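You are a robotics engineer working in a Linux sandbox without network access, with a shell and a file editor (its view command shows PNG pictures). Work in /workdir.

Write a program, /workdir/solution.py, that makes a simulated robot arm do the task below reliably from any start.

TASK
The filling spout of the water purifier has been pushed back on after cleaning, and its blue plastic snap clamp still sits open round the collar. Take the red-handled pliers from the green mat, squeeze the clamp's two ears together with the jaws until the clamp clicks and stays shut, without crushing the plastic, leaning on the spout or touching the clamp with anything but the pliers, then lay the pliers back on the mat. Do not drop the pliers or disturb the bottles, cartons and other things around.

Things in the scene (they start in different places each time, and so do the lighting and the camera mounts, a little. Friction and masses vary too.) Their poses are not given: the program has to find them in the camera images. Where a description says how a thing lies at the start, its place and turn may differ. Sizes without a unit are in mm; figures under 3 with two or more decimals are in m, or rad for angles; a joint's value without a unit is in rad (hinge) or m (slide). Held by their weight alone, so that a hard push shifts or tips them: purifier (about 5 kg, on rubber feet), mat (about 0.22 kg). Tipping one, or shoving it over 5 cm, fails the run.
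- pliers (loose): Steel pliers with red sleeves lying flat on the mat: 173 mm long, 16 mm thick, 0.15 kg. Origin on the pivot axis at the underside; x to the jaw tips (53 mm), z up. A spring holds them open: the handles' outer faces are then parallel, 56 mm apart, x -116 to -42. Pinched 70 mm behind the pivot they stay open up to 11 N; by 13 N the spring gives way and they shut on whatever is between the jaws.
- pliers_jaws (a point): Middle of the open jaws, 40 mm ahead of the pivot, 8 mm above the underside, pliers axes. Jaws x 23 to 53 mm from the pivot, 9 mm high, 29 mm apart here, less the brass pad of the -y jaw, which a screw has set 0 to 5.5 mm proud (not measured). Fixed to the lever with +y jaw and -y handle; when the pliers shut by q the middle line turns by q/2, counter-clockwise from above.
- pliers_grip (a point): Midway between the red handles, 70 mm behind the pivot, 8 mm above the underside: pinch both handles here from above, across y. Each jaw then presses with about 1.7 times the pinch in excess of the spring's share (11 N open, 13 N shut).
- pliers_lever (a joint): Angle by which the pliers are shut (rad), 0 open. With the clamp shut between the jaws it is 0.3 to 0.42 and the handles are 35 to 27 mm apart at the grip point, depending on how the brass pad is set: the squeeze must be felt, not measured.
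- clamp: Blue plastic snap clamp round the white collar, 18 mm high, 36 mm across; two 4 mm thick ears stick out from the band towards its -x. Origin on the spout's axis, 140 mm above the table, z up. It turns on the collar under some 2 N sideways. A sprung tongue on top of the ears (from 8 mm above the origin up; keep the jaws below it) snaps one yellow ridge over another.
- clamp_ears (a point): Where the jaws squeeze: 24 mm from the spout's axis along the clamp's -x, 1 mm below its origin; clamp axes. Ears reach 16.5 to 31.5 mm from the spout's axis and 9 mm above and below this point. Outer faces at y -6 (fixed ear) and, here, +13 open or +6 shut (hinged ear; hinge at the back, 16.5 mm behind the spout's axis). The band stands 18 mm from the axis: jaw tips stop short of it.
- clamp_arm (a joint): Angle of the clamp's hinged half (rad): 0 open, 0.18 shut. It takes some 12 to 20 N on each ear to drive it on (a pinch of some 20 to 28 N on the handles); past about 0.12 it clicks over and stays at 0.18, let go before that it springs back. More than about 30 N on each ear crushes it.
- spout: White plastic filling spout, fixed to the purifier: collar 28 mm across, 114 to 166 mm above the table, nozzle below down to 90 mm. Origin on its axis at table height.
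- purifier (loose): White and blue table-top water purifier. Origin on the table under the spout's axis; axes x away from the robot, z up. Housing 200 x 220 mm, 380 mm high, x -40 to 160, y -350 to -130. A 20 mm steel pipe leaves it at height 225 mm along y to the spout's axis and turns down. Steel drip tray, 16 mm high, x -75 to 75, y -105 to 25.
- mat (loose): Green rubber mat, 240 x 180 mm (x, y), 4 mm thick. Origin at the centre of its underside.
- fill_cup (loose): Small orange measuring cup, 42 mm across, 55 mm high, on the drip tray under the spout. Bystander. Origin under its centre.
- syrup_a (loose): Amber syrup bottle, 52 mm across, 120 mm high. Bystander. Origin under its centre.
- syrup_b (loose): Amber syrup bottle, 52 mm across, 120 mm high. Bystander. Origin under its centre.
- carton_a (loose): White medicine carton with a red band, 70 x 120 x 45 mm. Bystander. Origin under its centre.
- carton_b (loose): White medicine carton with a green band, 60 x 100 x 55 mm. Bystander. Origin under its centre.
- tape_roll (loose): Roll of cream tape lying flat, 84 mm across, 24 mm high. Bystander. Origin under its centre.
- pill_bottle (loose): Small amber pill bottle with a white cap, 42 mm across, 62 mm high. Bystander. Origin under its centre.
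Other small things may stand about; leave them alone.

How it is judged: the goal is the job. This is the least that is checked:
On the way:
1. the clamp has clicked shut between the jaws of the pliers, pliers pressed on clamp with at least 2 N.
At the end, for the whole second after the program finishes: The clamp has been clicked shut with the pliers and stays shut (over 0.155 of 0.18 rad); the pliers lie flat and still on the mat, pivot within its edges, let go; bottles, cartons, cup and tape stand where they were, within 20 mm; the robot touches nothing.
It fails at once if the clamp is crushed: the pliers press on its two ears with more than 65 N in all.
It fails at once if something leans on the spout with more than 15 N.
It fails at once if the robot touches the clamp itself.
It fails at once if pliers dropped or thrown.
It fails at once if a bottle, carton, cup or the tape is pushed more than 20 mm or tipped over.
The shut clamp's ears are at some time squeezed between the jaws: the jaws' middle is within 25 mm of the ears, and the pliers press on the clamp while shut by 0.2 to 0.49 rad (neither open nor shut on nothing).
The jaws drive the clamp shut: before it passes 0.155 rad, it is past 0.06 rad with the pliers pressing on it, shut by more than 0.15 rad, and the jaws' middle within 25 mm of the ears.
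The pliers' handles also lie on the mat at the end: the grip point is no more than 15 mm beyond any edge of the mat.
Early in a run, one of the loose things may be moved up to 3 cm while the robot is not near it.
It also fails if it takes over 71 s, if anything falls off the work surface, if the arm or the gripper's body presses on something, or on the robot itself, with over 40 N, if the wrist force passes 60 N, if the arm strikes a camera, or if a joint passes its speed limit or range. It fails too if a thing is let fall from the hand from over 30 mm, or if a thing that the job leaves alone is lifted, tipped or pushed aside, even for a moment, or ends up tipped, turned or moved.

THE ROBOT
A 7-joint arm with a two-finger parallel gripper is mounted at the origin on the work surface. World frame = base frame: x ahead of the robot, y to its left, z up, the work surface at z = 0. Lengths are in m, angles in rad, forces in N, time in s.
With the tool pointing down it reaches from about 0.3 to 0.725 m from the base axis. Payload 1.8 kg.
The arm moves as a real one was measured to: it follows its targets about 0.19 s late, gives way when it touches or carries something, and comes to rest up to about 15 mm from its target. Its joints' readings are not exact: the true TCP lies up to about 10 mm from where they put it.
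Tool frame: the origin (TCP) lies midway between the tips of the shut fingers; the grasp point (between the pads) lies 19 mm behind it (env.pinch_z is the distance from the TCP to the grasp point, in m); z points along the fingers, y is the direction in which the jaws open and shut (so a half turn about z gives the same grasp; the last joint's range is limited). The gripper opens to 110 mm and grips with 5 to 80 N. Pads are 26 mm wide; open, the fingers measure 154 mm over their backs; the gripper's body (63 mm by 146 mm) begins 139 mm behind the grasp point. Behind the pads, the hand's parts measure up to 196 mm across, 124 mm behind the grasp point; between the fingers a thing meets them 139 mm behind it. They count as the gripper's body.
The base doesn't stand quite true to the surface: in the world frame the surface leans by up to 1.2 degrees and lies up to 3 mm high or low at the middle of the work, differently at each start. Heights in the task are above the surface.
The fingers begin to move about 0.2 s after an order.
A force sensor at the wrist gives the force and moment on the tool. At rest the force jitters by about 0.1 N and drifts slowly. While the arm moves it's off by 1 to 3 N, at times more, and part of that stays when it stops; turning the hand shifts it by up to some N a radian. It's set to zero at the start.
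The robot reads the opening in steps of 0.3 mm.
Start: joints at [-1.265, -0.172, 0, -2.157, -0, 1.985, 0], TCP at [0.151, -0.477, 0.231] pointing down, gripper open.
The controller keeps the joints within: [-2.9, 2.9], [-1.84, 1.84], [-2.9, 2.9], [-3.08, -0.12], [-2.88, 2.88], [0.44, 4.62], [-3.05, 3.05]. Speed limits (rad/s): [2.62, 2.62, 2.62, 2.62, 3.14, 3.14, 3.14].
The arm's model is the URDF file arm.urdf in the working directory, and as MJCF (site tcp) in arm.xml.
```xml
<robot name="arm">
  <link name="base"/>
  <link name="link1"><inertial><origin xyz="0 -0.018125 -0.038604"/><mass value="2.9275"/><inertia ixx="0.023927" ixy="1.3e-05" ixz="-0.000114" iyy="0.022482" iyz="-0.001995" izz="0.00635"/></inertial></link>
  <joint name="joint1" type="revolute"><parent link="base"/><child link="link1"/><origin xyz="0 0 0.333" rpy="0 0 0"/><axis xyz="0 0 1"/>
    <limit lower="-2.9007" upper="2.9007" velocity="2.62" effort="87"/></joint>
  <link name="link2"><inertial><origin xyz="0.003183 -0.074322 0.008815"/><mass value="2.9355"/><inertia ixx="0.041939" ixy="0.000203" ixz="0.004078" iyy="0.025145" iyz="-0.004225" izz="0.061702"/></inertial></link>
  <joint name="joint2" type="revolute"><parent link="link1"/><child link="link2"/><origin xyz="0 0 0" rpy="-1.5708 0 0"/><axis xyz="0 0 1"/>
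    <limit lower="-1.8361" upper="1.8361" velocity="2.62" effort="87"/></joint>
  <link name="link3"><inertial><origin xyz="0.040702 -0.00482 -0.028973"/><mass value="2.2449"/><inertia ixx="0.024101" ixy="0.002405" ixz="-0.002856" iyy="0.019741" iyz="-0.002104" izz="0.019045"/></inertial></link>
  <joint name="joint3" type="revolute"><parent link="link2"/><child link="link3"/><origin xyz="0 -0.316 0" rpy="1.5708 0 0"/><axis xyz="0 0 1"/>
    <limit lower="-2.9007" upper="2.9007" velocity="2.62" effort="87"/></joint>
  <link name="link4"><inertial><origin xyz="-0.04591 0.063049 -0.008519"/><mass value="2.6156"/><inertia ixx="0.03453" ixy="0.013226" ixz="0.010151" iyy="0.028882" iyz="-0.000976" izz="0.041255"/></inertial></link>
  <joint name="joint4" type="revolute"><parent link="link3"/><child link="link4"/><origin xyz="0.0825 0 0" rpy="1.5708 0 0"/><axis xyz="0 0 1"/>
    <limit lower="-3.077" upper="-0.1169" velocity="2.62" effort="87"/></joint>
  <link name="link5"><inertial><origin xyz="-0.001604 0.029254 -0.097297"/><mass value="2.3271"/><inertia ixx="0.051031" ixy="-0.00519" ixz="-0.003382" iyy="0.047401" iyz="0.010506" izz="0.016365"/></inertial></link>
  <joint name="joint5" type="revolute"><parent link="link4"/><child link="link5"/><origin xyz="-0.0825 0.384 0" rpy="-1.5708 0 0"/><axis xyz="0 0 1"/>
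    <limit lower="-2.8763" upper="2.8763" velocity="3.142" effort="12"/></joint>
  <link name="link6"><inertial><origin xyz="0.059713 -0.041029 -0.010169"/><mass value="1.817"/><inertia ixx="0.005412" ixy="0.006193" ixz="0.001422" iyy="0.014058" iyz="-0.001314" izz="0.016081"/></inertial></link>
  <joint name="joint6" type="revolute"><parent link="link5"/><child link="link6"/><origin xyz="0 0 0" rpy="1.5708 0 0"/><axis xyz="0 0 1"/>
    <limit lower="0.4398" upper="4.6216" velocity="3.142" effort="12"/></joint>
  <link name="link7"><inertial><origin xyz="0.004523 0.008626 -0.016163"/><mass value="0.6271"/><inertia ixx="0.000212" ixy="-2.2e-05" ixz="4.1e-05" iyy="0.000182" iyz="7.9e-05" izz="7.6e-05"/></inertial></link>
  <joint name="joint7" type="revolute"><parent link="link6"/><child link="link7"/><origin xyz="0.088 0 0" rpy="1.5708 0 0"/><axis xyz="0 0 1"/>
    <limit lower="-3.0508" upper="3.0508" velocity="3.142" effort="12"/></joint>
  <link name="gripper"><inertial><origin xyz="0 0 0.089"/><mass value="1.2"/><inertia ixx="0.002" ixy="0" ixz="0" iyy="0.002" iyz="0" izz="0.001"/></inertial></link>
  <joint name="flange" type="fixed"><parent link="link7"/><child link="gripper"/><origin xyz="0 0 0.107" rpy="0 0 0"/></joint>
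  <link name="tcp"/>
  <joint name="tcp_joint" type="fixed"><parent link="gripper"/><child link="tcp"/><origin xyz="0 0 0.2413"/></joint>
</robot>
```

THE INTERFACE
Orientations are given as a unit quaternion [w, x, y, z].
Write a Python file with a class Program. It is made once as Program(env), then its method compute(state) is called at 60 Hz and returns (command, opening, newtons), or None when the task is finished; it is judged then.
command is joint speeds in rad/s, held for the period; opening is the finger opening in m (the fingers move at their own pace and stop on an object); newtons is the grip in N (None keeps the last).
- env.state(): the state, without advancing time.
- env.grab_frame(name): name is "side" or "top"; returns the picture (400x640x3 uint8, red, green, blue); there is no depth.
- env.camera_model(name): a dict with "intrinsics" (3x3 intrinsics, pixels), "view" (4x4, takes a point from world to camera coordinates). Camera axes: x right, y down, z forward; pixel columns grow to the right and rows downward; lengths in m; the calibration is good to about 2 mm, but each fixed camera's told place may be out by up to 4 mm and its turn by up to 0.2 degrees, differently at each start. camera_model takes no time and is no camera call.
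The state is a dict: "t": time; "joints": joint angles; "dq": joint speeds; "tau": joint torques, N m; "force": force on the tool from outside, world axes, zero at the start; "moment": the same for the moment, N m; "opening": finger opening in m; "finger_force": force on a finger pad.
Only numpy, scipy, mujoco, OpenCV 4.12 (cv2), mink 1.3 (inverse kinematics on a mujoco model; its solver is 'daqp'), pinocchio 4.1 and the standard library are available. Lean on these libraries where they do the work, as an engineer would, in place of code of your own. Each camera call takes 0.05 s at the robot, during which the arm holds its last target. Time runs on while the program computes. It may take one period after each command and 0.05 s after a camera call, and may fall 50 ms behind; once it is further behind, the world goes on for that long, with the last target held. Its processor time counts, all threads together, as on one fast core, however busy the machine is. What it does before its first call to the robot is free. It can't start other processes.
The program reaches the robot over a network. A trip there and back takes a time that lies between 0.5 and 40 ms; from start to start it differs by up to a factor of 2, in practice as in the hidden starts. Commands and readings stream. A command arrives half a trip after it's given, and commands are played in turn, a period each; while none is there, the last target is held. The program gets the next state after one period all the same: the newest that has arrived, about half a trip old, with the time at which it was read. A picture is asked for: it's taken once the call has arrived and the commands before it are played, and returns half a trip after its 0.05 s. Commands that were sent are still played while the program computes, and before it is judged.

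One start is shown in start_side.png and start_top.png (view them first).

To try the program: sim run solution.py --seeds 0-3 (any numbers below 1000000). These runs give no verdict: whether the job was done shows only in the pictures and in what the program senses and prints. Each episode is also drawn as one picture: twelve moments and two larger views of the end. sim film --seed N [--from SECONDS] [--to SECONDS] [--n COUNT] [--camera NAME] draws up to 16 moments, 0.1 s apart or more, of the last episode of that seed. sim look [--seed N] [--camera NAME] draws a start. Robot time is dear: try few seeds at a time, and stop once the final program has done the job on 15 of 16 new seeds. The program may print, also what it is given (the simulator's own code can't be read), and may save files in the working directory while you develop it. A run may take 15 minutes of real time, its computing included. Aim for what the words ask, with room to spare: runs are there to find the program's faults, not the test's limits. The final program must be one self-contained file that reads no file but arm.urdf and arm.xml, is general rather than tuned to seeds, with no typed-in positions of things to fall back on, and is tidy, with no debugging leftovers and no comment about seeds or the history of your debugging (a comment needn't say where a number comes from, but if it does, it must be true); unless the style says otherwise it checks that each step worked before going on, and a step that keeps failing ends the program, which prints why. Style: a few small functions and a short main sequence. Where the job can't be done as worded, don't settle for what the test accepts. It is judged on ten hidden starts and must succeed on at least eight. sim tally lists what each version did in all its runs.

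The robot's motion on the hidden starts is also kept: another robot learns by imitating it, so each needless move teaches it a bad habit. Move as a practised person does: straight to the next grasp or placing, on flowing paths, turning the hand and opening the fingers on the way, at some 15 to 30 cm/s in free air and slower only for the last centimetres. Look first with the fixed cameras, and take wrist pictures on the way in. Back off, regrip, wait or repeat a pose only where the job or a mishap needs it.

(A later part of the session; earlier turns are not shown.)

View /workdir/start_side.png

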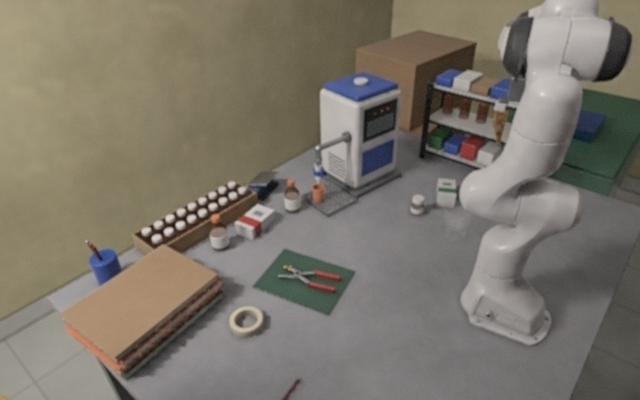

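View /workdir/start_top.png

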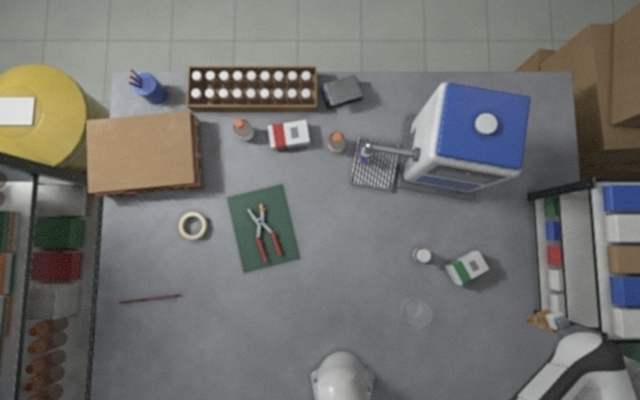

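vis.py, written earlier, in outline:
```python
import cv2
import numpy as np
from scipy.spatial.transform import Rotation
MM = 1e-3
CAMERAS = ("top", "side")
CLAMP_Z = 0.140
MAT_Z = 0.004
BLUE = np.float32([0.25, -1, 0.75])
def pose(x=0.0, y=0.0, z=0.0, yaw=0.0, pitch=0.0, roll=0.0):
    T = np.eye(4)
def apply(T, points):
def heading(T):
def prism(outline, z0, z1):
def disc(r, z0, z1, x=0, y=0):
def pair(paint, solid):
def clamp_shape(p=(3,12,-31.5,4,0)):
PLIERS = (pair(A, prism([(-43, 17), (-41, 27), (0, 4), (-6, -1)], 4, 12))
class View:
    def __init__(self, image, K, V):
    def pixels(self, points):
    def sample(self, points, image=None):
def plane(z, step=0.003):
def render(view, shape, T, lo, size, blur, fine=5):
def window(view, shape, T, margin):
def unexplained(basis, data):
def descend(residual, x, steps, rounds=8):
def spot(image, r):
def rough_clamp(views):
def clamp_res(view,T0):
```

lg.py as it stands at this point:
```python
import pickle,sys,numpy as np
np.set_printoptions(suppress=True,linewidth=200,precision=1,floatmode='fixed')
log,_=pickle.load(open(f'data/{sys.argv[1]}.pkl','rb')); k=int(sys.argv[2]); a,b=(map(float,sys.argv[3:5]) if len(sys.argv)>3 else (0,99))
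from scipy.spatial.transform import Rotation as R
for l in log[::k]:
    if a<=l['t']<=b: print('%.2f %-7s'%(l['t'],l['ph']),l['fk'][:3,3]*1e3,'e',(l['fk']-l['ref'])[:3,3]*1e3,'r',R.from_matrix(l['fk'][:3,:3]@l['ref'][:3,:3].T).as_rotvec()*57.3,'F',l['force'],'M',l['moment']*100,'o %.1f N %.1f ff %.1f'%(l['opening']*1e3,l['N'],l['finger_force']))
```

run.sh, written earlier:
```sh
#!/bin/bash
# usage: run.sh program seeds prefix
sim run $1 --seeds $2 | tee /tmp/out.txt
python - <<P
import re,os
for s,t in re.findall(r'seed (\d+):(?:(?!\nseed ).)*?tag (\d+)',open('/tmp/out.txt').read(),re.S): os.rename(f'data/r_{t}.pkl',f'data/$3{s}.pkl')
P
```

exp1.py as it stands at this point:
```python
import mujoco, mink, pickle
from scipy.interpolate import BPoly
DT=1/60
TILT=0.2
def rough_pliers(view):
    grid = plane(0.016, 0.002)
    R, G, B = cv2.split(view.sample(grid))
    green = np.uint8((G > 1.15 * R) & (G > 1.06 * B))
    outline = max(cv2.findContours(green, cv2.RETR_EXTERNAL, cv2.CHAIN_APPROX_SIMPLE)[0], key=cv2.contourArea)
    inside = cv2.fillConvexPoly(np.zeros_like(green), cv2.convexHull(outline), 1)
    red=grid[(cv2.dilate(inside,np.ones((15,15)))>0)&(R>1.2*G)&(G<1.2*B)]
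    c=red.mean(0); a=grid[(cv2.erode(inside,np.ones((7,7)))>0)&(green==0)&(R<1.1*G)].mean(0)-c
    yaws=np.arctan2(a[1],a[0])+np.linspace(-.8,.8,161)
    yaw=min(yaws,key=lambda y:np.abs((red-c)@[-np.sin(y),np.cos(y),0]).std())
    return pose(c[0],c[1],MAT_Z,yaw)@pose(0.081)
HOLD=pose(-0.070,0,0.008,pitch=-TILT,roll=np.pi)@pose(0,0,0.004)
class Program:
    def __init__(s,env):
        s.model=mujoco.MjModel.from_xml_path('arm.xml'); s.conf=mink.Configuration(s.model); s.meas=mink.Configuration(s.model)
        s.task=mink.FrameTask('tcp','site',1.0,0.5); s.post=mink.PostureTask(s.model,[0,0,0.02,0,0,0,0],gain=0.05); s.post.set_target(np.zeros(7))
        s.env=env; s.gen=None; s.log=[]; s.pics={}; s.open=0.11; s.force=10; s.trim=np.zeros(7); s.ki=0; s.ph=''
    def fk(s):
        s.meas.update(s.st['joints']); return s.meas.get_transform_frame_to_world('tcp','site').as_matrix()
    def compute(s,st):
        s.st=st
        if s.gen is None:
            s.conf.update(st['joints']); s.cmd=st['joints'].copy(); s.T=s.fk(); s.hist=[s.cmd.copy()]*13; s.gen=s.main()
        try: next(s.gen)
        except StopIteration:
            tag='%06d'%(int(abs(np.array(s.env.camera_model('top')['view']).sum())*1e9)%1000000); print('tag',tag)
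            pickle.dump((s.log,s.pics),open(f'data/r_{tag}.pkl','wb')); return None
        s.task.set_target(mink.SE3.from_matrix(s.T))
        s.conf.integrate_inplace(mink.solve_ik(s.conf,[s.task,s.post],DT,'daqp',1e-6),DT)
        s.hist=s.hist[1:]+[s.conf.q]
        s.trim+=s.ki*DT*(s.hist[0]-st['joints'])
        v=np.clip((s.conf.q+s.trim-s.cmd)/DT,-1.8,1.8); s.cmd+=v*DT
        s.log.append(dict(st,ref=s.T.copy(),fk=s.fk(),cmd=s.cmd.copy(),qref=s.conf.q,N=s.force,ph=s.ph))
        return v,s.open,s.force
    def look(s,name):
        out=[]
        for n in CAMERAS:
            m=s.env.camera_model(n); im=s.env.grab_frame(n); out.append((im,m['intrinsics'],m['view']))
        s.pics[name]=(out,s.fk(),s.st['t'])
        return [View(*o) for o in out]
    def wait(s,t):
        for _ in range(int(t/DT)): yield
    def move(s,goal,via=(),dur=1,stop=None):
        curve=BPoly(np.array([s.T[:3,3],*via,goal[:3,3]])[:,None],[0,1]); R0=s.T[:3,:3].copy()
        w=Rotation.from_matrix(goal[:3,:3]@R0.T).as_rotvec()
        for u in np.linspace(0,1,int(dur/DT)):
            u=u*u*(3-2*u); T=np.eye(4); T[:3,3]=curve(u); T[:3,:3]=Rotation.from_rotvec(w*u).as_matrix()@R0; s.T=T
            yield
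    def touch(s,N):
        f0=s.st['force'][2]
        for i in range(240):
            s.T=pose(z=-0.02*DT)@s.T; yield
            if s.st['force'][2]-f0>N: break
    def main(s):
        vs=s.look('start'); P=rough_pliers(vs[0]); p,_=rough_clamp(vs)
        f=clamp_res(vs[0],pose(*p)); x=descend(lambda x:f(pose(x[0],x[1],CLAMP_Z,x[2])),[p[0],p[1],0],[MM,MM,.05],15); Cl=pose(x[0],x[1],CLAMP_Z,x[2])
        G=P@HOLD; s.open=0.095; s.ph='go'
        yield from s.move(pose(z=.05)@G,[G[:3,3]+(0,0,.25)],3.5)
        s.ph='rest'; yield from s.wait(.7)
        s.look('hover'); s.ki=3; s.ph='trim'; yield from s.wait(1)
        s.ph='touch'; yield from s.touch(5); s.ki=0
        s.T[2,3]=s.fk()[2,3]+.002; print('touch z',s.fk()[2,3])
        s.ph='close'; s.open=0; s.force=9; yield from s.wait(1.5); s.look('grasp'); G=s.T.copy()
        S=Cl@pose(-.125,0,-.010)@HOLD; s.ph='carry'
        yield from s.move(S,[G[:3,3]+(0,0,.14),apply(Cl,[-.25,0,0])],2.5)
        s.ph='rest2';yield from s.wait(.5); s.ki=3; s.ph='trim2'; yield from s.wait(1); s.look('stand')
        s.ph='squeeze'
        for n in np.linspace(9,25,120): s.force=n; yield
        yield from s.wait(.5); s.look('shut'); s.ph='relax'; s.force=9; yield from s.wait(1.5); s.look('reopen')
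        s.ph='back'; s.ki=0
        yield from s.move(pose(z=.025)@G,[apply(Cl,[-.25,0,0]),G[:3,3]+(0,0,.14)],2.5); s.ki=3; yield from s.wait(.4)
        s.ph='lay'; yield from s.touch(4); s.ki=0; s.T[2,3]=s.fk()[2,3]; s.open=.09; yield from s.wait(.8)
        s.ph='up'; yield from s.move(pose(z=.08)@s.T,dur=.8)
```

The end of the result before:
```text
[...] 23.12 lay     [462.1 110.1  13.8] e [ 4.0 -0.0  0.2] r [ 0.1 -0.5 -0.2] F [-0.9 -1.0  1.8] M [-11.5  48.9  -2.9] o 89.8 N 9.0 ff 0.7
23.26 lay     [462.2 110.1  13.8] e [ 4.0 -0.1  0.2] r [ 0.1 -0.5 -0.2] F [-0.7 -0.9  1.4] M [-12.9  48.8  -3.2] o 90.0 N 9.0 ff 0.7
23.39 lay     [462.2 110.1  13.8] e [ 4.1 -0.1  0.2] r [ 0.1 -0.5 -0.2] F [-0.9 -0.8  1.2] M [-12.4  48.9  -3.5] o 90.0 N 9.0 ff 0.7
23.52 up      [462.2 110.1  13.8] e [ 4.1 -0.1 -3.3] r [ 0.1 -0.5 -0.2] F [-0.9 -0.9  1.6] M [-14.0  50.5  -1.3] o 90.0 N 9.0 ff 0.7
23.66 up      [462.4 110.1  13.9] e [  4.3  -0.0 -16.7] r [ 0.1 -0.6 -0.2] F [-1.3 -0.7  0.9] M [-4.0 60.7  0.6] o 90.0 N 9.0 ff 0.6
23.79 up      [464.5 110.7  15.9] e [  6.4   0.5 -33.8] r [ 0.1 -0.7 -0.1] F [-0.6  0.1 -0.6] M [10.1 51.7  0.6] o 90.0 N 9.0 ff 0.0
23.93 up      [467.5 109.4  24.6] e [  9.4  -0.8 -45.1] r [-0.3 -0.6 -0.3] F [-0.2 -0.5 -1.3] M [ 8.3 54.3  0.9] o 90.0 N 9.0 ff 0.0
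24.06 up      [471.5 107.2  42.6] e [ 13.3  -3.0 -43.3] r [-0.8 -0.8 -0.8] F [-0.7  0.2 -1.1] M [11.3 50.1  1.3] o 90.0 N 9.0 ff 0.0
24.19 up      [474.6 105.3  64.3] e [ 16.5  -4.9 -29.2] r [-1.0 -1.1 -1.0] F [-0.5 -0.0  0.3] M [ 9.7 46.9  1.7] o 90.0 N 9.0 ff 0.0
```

```bash
cd /workdir; cat > pv.py <<'E'
from vis import *
import pickle,sys
rows=[]
for r in sys.argv[1:]:
    log,pics=pickle.load(open(f'data/{r}.pkl','rb'))
    for c in (0,1):
        row=[]
        for k in list(pics)[1:]:
            o,T,t=pics[k]; v=View(*o[c]); u=v.pixels(apply(T,[.05,0,-.02]))
            row.append(cv2.resize(cv2.getRectSubPix(v.image,(100,100),tuple(u.round())),(380,380),interpolation=cv2.INTER_CUBIC))
        rows.append(np.hstack(row))
cv2.imwrite('/tmp/c.png',(np.vstack(rows)[...,::-1]*1.3).clip(0,255).astype('u1'))
E
python pv.py a0 a1
```

View /tmp/c.png

View /workdir/pics/film_10_1.png

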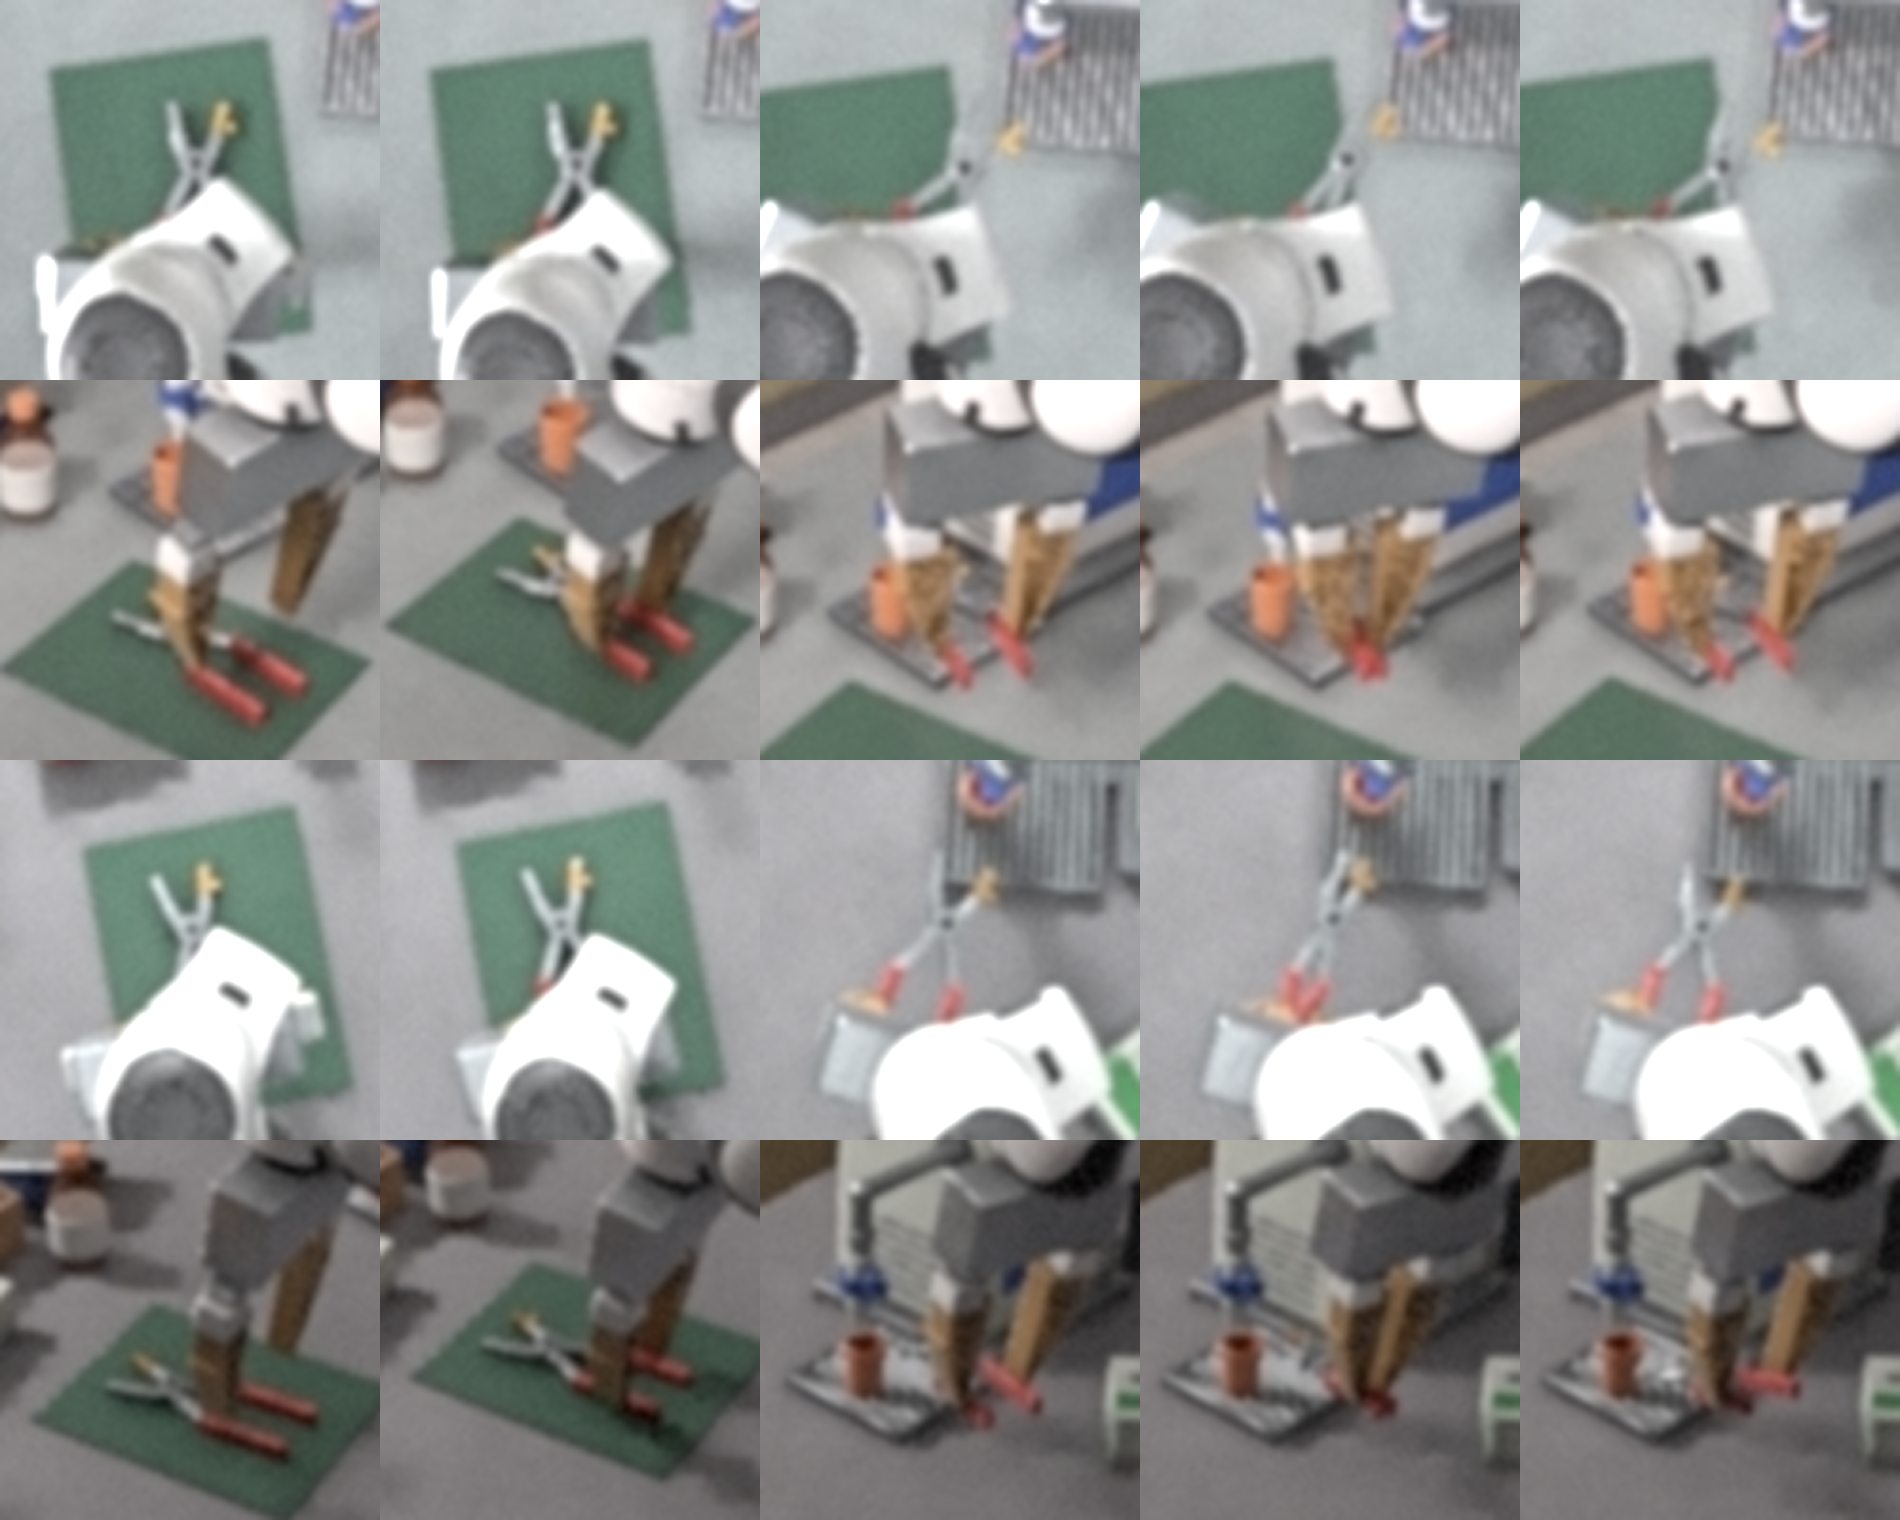

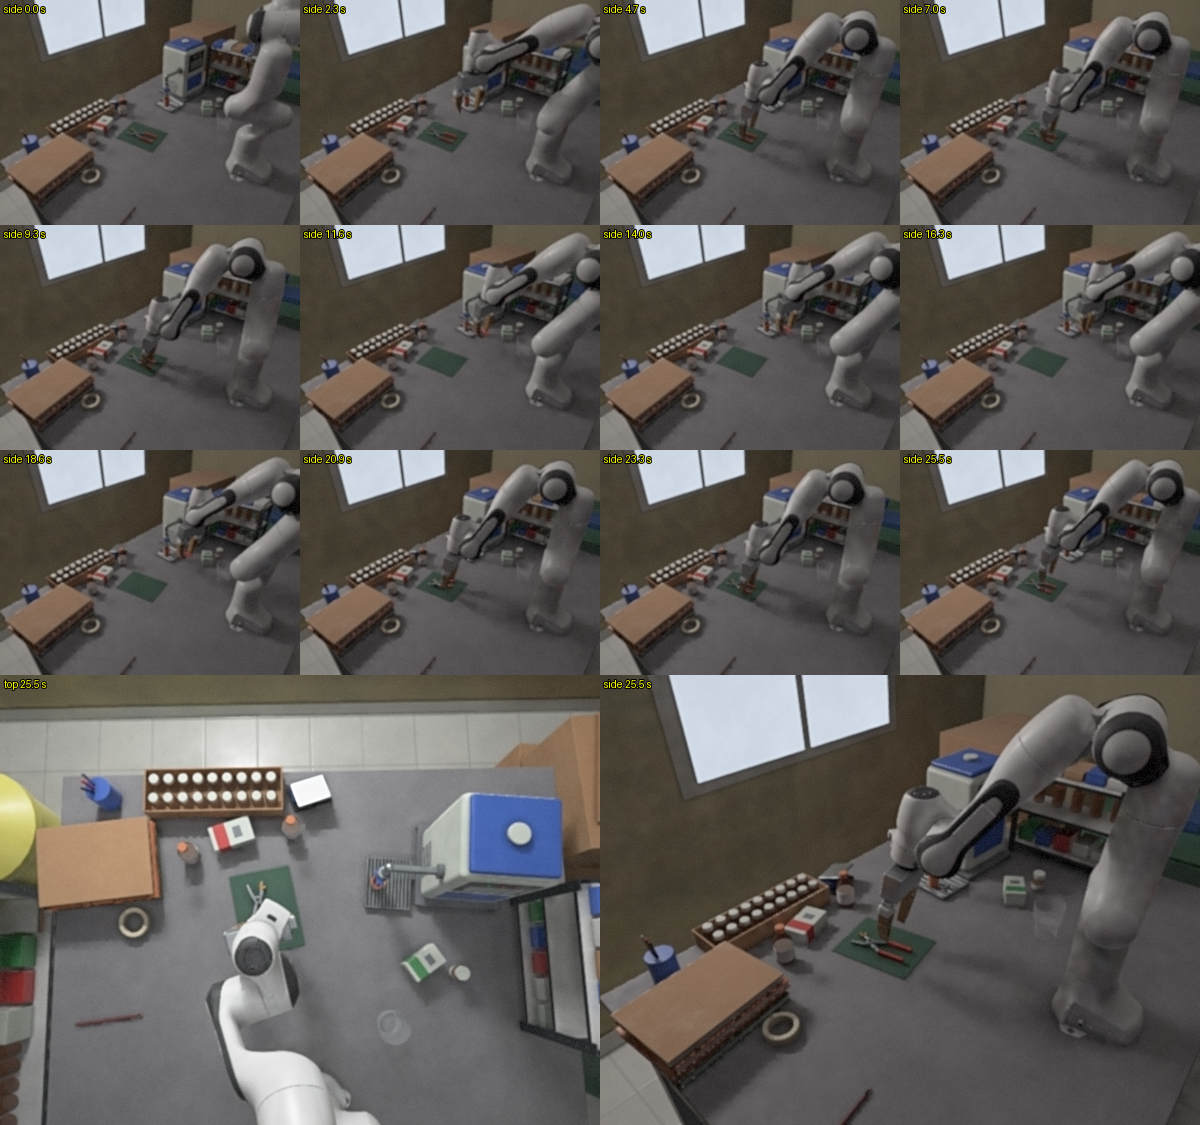

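```bash
cd /workdir; python lg.py a1 8 20 23 | cut -c1-40,80-200
python - <<'E'
s=open('exp1.py').read()
s=s.replace('TILT=0.2','TILT=0.0').replace('pose(-0.070,0,0.008','pose(-0.064,0,0.008').replace('s.force=9','s.force=10.5')
s=s.replace("S=Cl@pose(-.125,0,-.010)@HOLD","S=Cl@pose(-.06,0,-.010,pitch=-.17)@pose(-.053)@HOLD")
s=s.replace("s.ph='rest'; yield from s.wait(.7)","").replace("s.ph='trim'; yield from s.wait(1)","").replace("pose(z=.05)@G","pose(z=.025)@G").replace("s.wait(1.5)","s.wait(.8)").replace("s.look('hover');","yield from s.wait(.3); s.look('hover');").replace("pose(z=.025)@G,[apply","pose(z=.035)@G,[apply")
open('exp2.py','w').write(s)
E
cat vis.py exp2.py > dev.py; ./run.sh dev.py 1-3 b; for i in 1 2 3; do python lg.py b$i 8 | grep -E 'lay|close' | cut -c1-40,80-200; echo; done; python pv.py b1 b2 b3
```

View /tmp/c.png

```text
20.08 back    [458.0 122.1 101.9] e [-220.3  1.3 -1.1] M [-2.2 60.1  2.4] o 54.9 N 9.0 ff 8.9
20.22 back    [464.6 133.4  87.1] e [-180.0  1.7 -1.1] M [-2.6 59.6  2.4] o 54.9 N 9.0 ff 8.9
20.35 back    [468.9 140.2  72.4] e [-140.5  0.8 -1.6] M [-3.2 62.4  1.9] o 54.9 N 9.0 ff 8.9
20.48 back    [471.5 142.7  59.2] e [-120.3  0.7 -2.2] M [-6.1 60.5  1.1] o 54.9 N 9.0 ff 8.9
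20.62 back    [472.8 143.0  49.3] e [-100.3  0.1 -2.1] M [-10.8  60.6   1.0] o 54.9 N 9.0 ff 8.9
20.75 back    [474.1 143.2  44.3] e [-9.  0.2 -1.2] M [-12.1  56.9  -0.1] o 54.9 N 9.0 ff 8.9
20.88 back    [477.7 144.3  43.4] e [-6. -0.0 -0.7] M [-9.0 53.2  0.5] o 54.9 N 9.0 ff 8.9
21.02 lay     [481.7 145.4  42.7] e [-2.  0.3 -0.2] M [-9.2 51.7  1.2] o 54.9 N 9.0 ff 8.9
21.15 lay     [484.5 146.1  40.7] e [0.8.5 -0.5] M [-7.5 47.5  1.2] o 54.9 N 9.0 ff 8.9
21.28 lay     [486.0 146.6  37.4] e [2.3.5 -0.0] M [-6.4 44.3 -0.2] o 54.9 N 9.0 ff 9.0
21.42 lay     [486.2 146.6  33.3] e [2.5.5  0.6] M [-5.7 41.1 -0.9] o 54.9 N 9.0 ff 9.0
21.55 lay     [485.8 146.3  29.7] e [2.1.8  0.5] M [-5.3 42.9  1.0] o 54.9 N 9.0 ff 9.0
21.68 lay     [485.6 146.2  26.8] e [1.9.5  0.8] M [-2.2 41.4 -1.0] o 54.9 N 9.0 ff 9.0
21.82 lay     [485.5 146.1  24.3] e [1.8.6  0.8] M [-3.7 43.2  1.7] o 54.9 N 9.0 ff 9.0
21.95 lay     [485.6 146.1  22.1] e [1.9.5  0.3] M [-2.5 42.6  1.0] o 54.9 N 9.0 ff 9.0
22.08 lay     [485.7 146.1  19.8] e [2.0.6  0.5] M [-3.4 41.1  0.5] o 54.9 N 9.0 ff 9.0
22.22 lay     [485.8 146.1  17.3] e [2.1.6  0.7] M [-1.8 42.8  3.4] o 54.9 N 9.0 ff 9.0
22.35 lay     [486.0 146.1  14.8] e [2.3.4  1.7] M [-1.0 47.2  3.0] o 54.9 N 9.0 ff 9.0
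22.48 lay     [486.2 146.1  12.6] e [2.5.6  1.4] M [ 6.5 46.1  5.4] o 54.9 N 9.0 ff 9.0
22.62 lay     [486.4 146.1  10.5] e [ 2.  0.8  5.6] M [ 9.1 72.7  8.0] o 54.9 N 9.0 ff 11.2
22.75 lay     [486.7 146.1  10.5] e [ 3.  0.7  5.9] M [ 8.9 65.0  8.9] o 54.9 N 9.0 ff 11.3
22.88 lay     [487.2 145.9  10.7] e [ 3.0.7 3.5] M [-5.7 26.4  1.3] o 77.2 N 9.0 ff 1.7
seed 1: ran (22.02 s)
  peaks (forces smoothed over 0.04 s; joint_speed as a share of its limit): {'wrist_N': 4.7, 'joint_speed': 0.42}
  printed:
    touch z 0.008948100126719455
    tag 751173
seed 2: ran (21.91 s)
  peaks (forces smoothed over 0.04 s; joint_speed as a share of its limit): {'wrist_N': 5.05, 'joint_speed': 0.56}
  printed:
    touch z 0.009740464770118473
    tag 417621
seed 3: ran (22.15 s)
  peaks (forces smoothed over 0.04 s; joint_speed as a share of its limit): {'wrist_N': 5.88, 'joint_speed': 0.5}
  printed:
    touch z 0.004521035455076872
    tag 608596
seed 1 drawn, picture: /workdir/pics/film_13_1.png
seed 2 drawn, picture: /workdir/pics/film_13_2.png
seed 3 drawn, picture: /workdir/pics/film_13_3.png
3 run
5.58 close   [490.1 146.4   9.0] e [ 1.3 0.3  4.9] M [-27.2  51.3  -5.2] o 94.9 N 10.5 ff 2.2
5.72 close   [490.4 146.5   9.2] e [ 1.6 0.2  3.0] M [-25.6  47.1  -6.1] o 94.9 N 10.5 ff 1.4
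5.85 close   [491.1 145.7   9.5] e [ 2.3 0.4  0.0] M [20.0 11.9 -2.8] o 59.5 N 10.5 ff 0.2
5.98 close   [491.1 145.7   9.5] e [ 2.4 0.4  0.1] M [-1.1  3.3  0.3] o 55.2 N 10.5 ff 10.4
6.12 close   [491.2 145.7   9.5] e [ 2.4 0.6  0.0] M [-1.1  2.8  0.6] o 55.2 N 10.5 ff 10.5
6.25 close   [491.1 145.7   9.5] e [ 2.4 0.6  0.1] M [1.2 5.0 0.5] o 55.2 N 10.5 ff 10.5
17.02 lay     [485.0 138.4  51.2] e [-3.  0.5 -1.3] M [5.0 5.4 0.9] o 54.9 N 10.5 ff 10.4
17.15 lay     [488.8 141.2  48.7] e [ 0.  0.9 -1.4] M [6.0 4.0 0.3] o 54.9 N 10.5 ff 10.4
17.28 lay     [490.9 144.3  45.1] e [ 2.  0.5 -1.3] M [ 6.5  3.4 -0.0] o 54.9 N 10.5 ff 10.4
17.42 lay     [491.3 146.3  40.7] e [2.5.6 -1.7] M [5.4 4.6 1.1] o 54.9 N 10.5 ff 10.4
17.55 lay     [490.9 147.1  37.0] e [2.1.7 -1.8] M [2.1 5.8 1.3] o 54.9 N 10.5 ff 10.4
17.68 lay     [490.9 147.1  34.6] e [2.1-1.7] M [1.6 6.8 1.8] o 54.9 N 10.5 ff 10.4
17.82 lay     [491.2 147.0  33.1] e [2.4.6 -1.7] M [1.4 4.6 0.1] o 54.9 N 10.5 ff 10.4
17.95 lay     [491.7 146.9  31.7] e [2.9.7 -1.4] M [1.6 5.7 0.5] o 54.9 N 10.5 ff 10.4
18.08 lay     [492.1 147.0  29.9] e [3.3.5 -1.4] M [2.5 5.8 1.3] o 54.9 N 10.5 ff 10.4
18.22 lay     [492.3 147.1  27.4] e [3.5.5 -0.9] M [ 2.1  3.6 -0.3] o 54.9 N 10.5 ff 10.4
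18.35 lay     [491.7 146.9  24.1] e [2.9.6 -1.2] M [2.0 3.5 2.0] o 54.9 N 10.5 ff 10.4
18.48 lay     [490.3 146.5  20.4] e [1.5.5 -1.3] M [1.1 5.6 1.3] o 54.9 N 10.5 ff 10.4
18.62 lay     [489.0 146.2  17.1] e [0.3.8 -1.5] M [0.9 7.4 1.9] o 54.9 N 10.5 ff 10.4
18.75 lay     [488.2 146.0  14.4] e [-0.  0.4 -1.2] M [1.3 6.6 0.7] o 54.9 N 10.5 ff 10.4
18.88 lay     [488.0 146.0  12.1] e [-0.  0.4 -1.0] M [0.8 6.8 1.5] o 54.9 N 10.5 ff 10.4
19.02 lay     [488.5 146.1  10.4] e [-0.  0.4 -0.6] M [1.5 7.2 0.2] o 54.9 N 10.5 ff 10.4
19.15 lay     [488.8 146.2   9.3] e [ 0. -0.2  3.2] M [-18.2  48.8  -1.6] o 55.2 N 10.5 ff 10.9
19.28 lay     [489.0 146.3   9.3] e [ 0.  0.2  3.4] M [-14.0  43.6  -1.7] o 55.2 N 10.5 ff 10.9
19.42 lay     [489.4 146.8   9.4] e [0.6 1.0] M [20.3  4.9 -0.0] o 77.5 N 10.5 ff 0.5
19.55 lay     [489.5 147.5   9.5] e [0.8 0.8] M [18.7  6.5 -0.4] o 89.2 N 10.5 ff 0.4
19.68 lay     [489.5 147.6   9.6] e [0.7.9  0.7] M [18.9  7.0  0.2] o 90.0 N 10.5 ff 0.4
19.82 lay     [489.5 147.5   9.5] e [0.7.0  0.9] M [16.4  6.6  0.2] o 90.0 N 10.5 ff 0.4

5.44 close   [385.1 256.3   9.7] e [ 0.9-0.6  5.1] M [-6.9 58.9  6.2] o 94.9 N 10.5 ff 2.2
5.58 close   [385.2 256.3   9.8] e [ 1.0-0.8  4.2] M [-13.8  62.4   7.3] o 94.9 N 10.5 ff 2.1
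5.71 close   [385.7 256.8  10.2] e [ 1.6 0.6  1.6] M [27.3  8.0 -0.2] o 86.0 N 10.5 ff 0.6
5.84 close   [386.0 257.0  10.4] e [ 1.8-0.0  0.3] M [ 5.2  2.9 -0.3] o 54.7 N 10.5 ff 10.6
5.97 close   [386.0 257.0  10.4] e [ 1.8-0.0  0.4] M [ 4.7 -2.0  0.1] o 54.7 N 10.5 ff 10.6
6.11 close   [386.0 257.0  10.4] e [ 1.8-0.0  0.4] M [3.5 1.0 0.3] o 54.7 N 10.5 ff 10.6
17.02 lay     [382.9 251.4  49.7] e [-1.  0.1 -1.5] M [ 4.3  3.3 -0.4] o 54.7 N 10.5 ff 10.5
17.16 lay     [385.2 255.3  47.6] e [ 1.  0.2 -1.0] M [ 5.8  1.4 -0.3] o 54.7 N 10.5 ff 10.5
17.29 lay     [386.1 257.4  44.2] e [1.9.4 -1.4] M [ 5.7  2.5 -0.4] o 54.7 N 10.5 ff 10.5
17.43 lay     [385.9 257.9  40.2] e [1.7-1.8] M [3.5 3.9 0.4] o 54.7 N 10.5 ff 10.5
17.56 lay     [385.7 257.7  37.1] e [1.6-1.3] M [5.8 4.5 0.1] o 54.7 N 10.5 ff 10.5
17.69 lay     [385.9 257.7  34.8] e [1.7-1.5] M [2.0 2.9 0.8] o 54.7 N 10.5 ff 10.5
17.82 lay     [386.3 257.7  33.1] e [2.1-1.5] M [ 2.5  2.6 -1.2] o 54.7 N 10.5 ff 10.5
17.96 lay     [386.7 257.8  31.4] e [2.6-1.5] M [ 2.1  3.3 -0.4] o 54.7 N 10.5 ff 10.5
18.09 lay     [387.1 257.9  29.3] e [2.9.2 -1.4] M [4.4 1.9 0.6] o 54.7 N 10.5 ff 10.5
18.23 lay     [386.7 257.6  26.4] e [2.5.1 -1.2] M [3.1 1.4 0.0] o 54.7 N 10.5 ff 10.5
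18.36 lay     [385.5 256.8  22.9] e [1.3.1 -1.2] M [ 2.8  2.5 -0.1] o 54.7 N 10.5 ff 10.5
18.49 lay     [384.3 256.0  19.6] e [0.1.2 -1.5] M [ 1.7  4.8 -0.5] o 54.7 N 10.5 ff 10.5
18.62 lay     [383.5 255.4  16.6] e [-0. -0.0 -1.5] M [0.2 4.3 0.5] o 54.7 N 10.5 ff 10.5
18.76 lay     [383.2 255.3  14.2] e [-0.  0.3 -1.3] M [2.5 5.1 0.5] o 54.7 N 10.5 ff 10.5
18.89 lay     [383.4 255.4  11.9] e [-0.  0.2 -1.3] M [ 1.8  5.8 -0.1] o 54.7 N 10.5 ff 10.5
19.02 lay     [383.7 255.6  10.1] e [-0. -1.3  6.2] M [-44.9  79.8   1.5] o 54.7 N 10.5 ff 10.9
19.16 lay     [383.9 255.7  10.1] e [-0. -0.5  4.3] M [-26.7  46.1  -0.9] o 54.7 N 10.5 ff 10.7
19.29 lay     [384.2 255.9  10.2] e [0.0.1  0.6] M [-1.2 -0.7  0.1] o 74.8 N 10.5 ff 0.1
19.43 lay     [384.5 256.1  10.3] e [0.3.0  0.1] M [ 1.7  0.9 -0.5] o 89.0 N 10.5 ff 0.1
19.56 lay     [384.5 256.1  10.3] e [0.4.2  0.0] M [0.8 1.3 0.2] o 90.0 N 10.5 ff 0.1
19.69 lay     [384.5 256.1  10.3] e [0.4.0  0.1] M [1.6 0.7 0.4] o 90.0 N 10.5 ff 0.1

5.70 close   [430.9 219.7   4.5] e [ 1.5-0.7  5.7] M [ 2.4 60.3  7.1] o 94.9 N 10.5 ff 3.3
5.83 close   [431.2 219.8   4.6] e [ 1.7-0.9  4.7] M [ 2.0 49.8  3.6] o 94.9 N 10.5 ff 2.5
5.97 close   [431.9 220.3   5.0] e [ 2.4.1 1.5] M [33.7 -6.8  1.0] o 83.3 N 10.5 ff 0.7
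6.10 close   [432.2 220.5   5.2] e [ 2.7-0.2  0.7] M [ 5.5 -0.4  2.8] o 54.7 N 10.5 ff 10.8
6.23 close   [432.2 220.5   5.2] e [ 2.7-0.1  0.6] M [3.1 1.4 0.0] o 54.7 N 10.5 ff 10.8
6.37 close   [432.2 220.5   5.2] e [ 2.7-0.2  0.6] M [3.3 1.3 0.6] o 54.7 N 10.5 ff 10.9
17.26 lay     [426.1 218.2  44.7] e [-3. -0.3 -2.0] M [ 2.0 -1.0  0.6] o 54.7 N 10.5 ff 10.5
17.39 lay     [429.2 220.9  42.9] e [-0.  0.0 -1.6] M [ 5.6 -1.3  0.0] o 54.7 N 10.5 ff 10.5
17.52 lay     [430.7 221.8  39.3] e [1.2.1 -2.0] M [6.0 0.2 0.3] o 54.7 N 10.5 ff 10.5
17.66 lay     [430.9 221.3  35.2] e [1.5.4 -1.7] M [5.5 1.7 0.9] o 54.7 N 10.5 ff 10.5
17.79 lay     [431.1 220.4  31.8] e [1.7.4 -1.7] M [4.4 1.1 0.3] o 54.7 N 10.5 ff 10.5
17.93 lay     [431.5 219.9  29.4] e [2.0.2 -1.6] M [5.7 0.2 1.2] o 54.7 N 10.5 ff 10.5
18.06 lay     [431.9 219.9  27.7] e [2.4.1 -1.8] M [ 5.6  1.3 -1.6] o 54.7 N 10.5 ff 10.5
18.19 lay     [432.3 220.1  26.0] e [2.8.4 -1.6] M [ 6.7  2.0 -0.1] o 54.7 N 10.5 ff 10.5
18.32 lay     [432.7 220.3  24.0] e [3.2.2 -1.3] M [ 5.7  2.7 -0.9] o 54.7 N 10.5 ff 10.5
18.46 lay     [432.6 220.3  21.2] e [3.1.2 -1.7] M [ 6.1 -0.3 -0.2] o 54.7 N 10.5 ff 10.5
18.59 lay     [431.6 219.8  17.9] e [2.2.2 -1.5] M [4.8 3.1 0.6] o 54.7 N 10.5 ff 10.5
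18.73 lay     [430.4 219.2  14.5] e [0.9.3 -1.9] M [7.4 2.1 1.1] o 54.7 N 10.5 ff 10.5
18.86 lay     [429.4 218.7  11.4] e [-0.  0.3 -1.9] M [ 5.7  3.2 -1.5] o 54.7 N 10.5 ff 10.5
18.99 lay     [428.9 218.4   8.9] e [-0.  0.0 -1.6] M [ 4.3  4.8 -0.3] o 54.7 N 10.5 ff 10.5
19.12 lay     [428.9 218.5   6.6] e [-0.  0.1 -1.4] M [6.5 4.2 0.3] o 54.7 N 10.5 ff 10.5
19.26 lay     [429.2 218.6   4.9] e [-0. -1.1  5.3] M [-23.7  73.6   3.6] o 54.7 N 10.5 ff 11.4
19.39 lay     [429.5 218.8   5.0] e [ 0. -0.6  2.8] M [-5.3 34.5  0.7] o 54.7 N 10.5 ff 11.1
19.52 lay     [429.7 218.9   5.0] e [ 0. -0.6  0.9] M [-6.3  2.8  0.9] o 71.8 N 10.5 ff 0.5
19.66 lay     [430.0 219.0   5.1] e [0.6.5  0.7] M [-6.6  1.0 -0.2] o 89.0 N 10.5 ff 0.4
19.79 lay     [430.1 219.0   5.1] e [0.6.6  0.9] M [-3.8  2.8 -0.6] o 90.0 N 10.5 ff 0.4
19.93 lay     [430.1 219.0   5.1] e [0.6.4  0.9] M [-4.8  1.6 -0.9] o 90.0 N 10.5 ff 0.4
```

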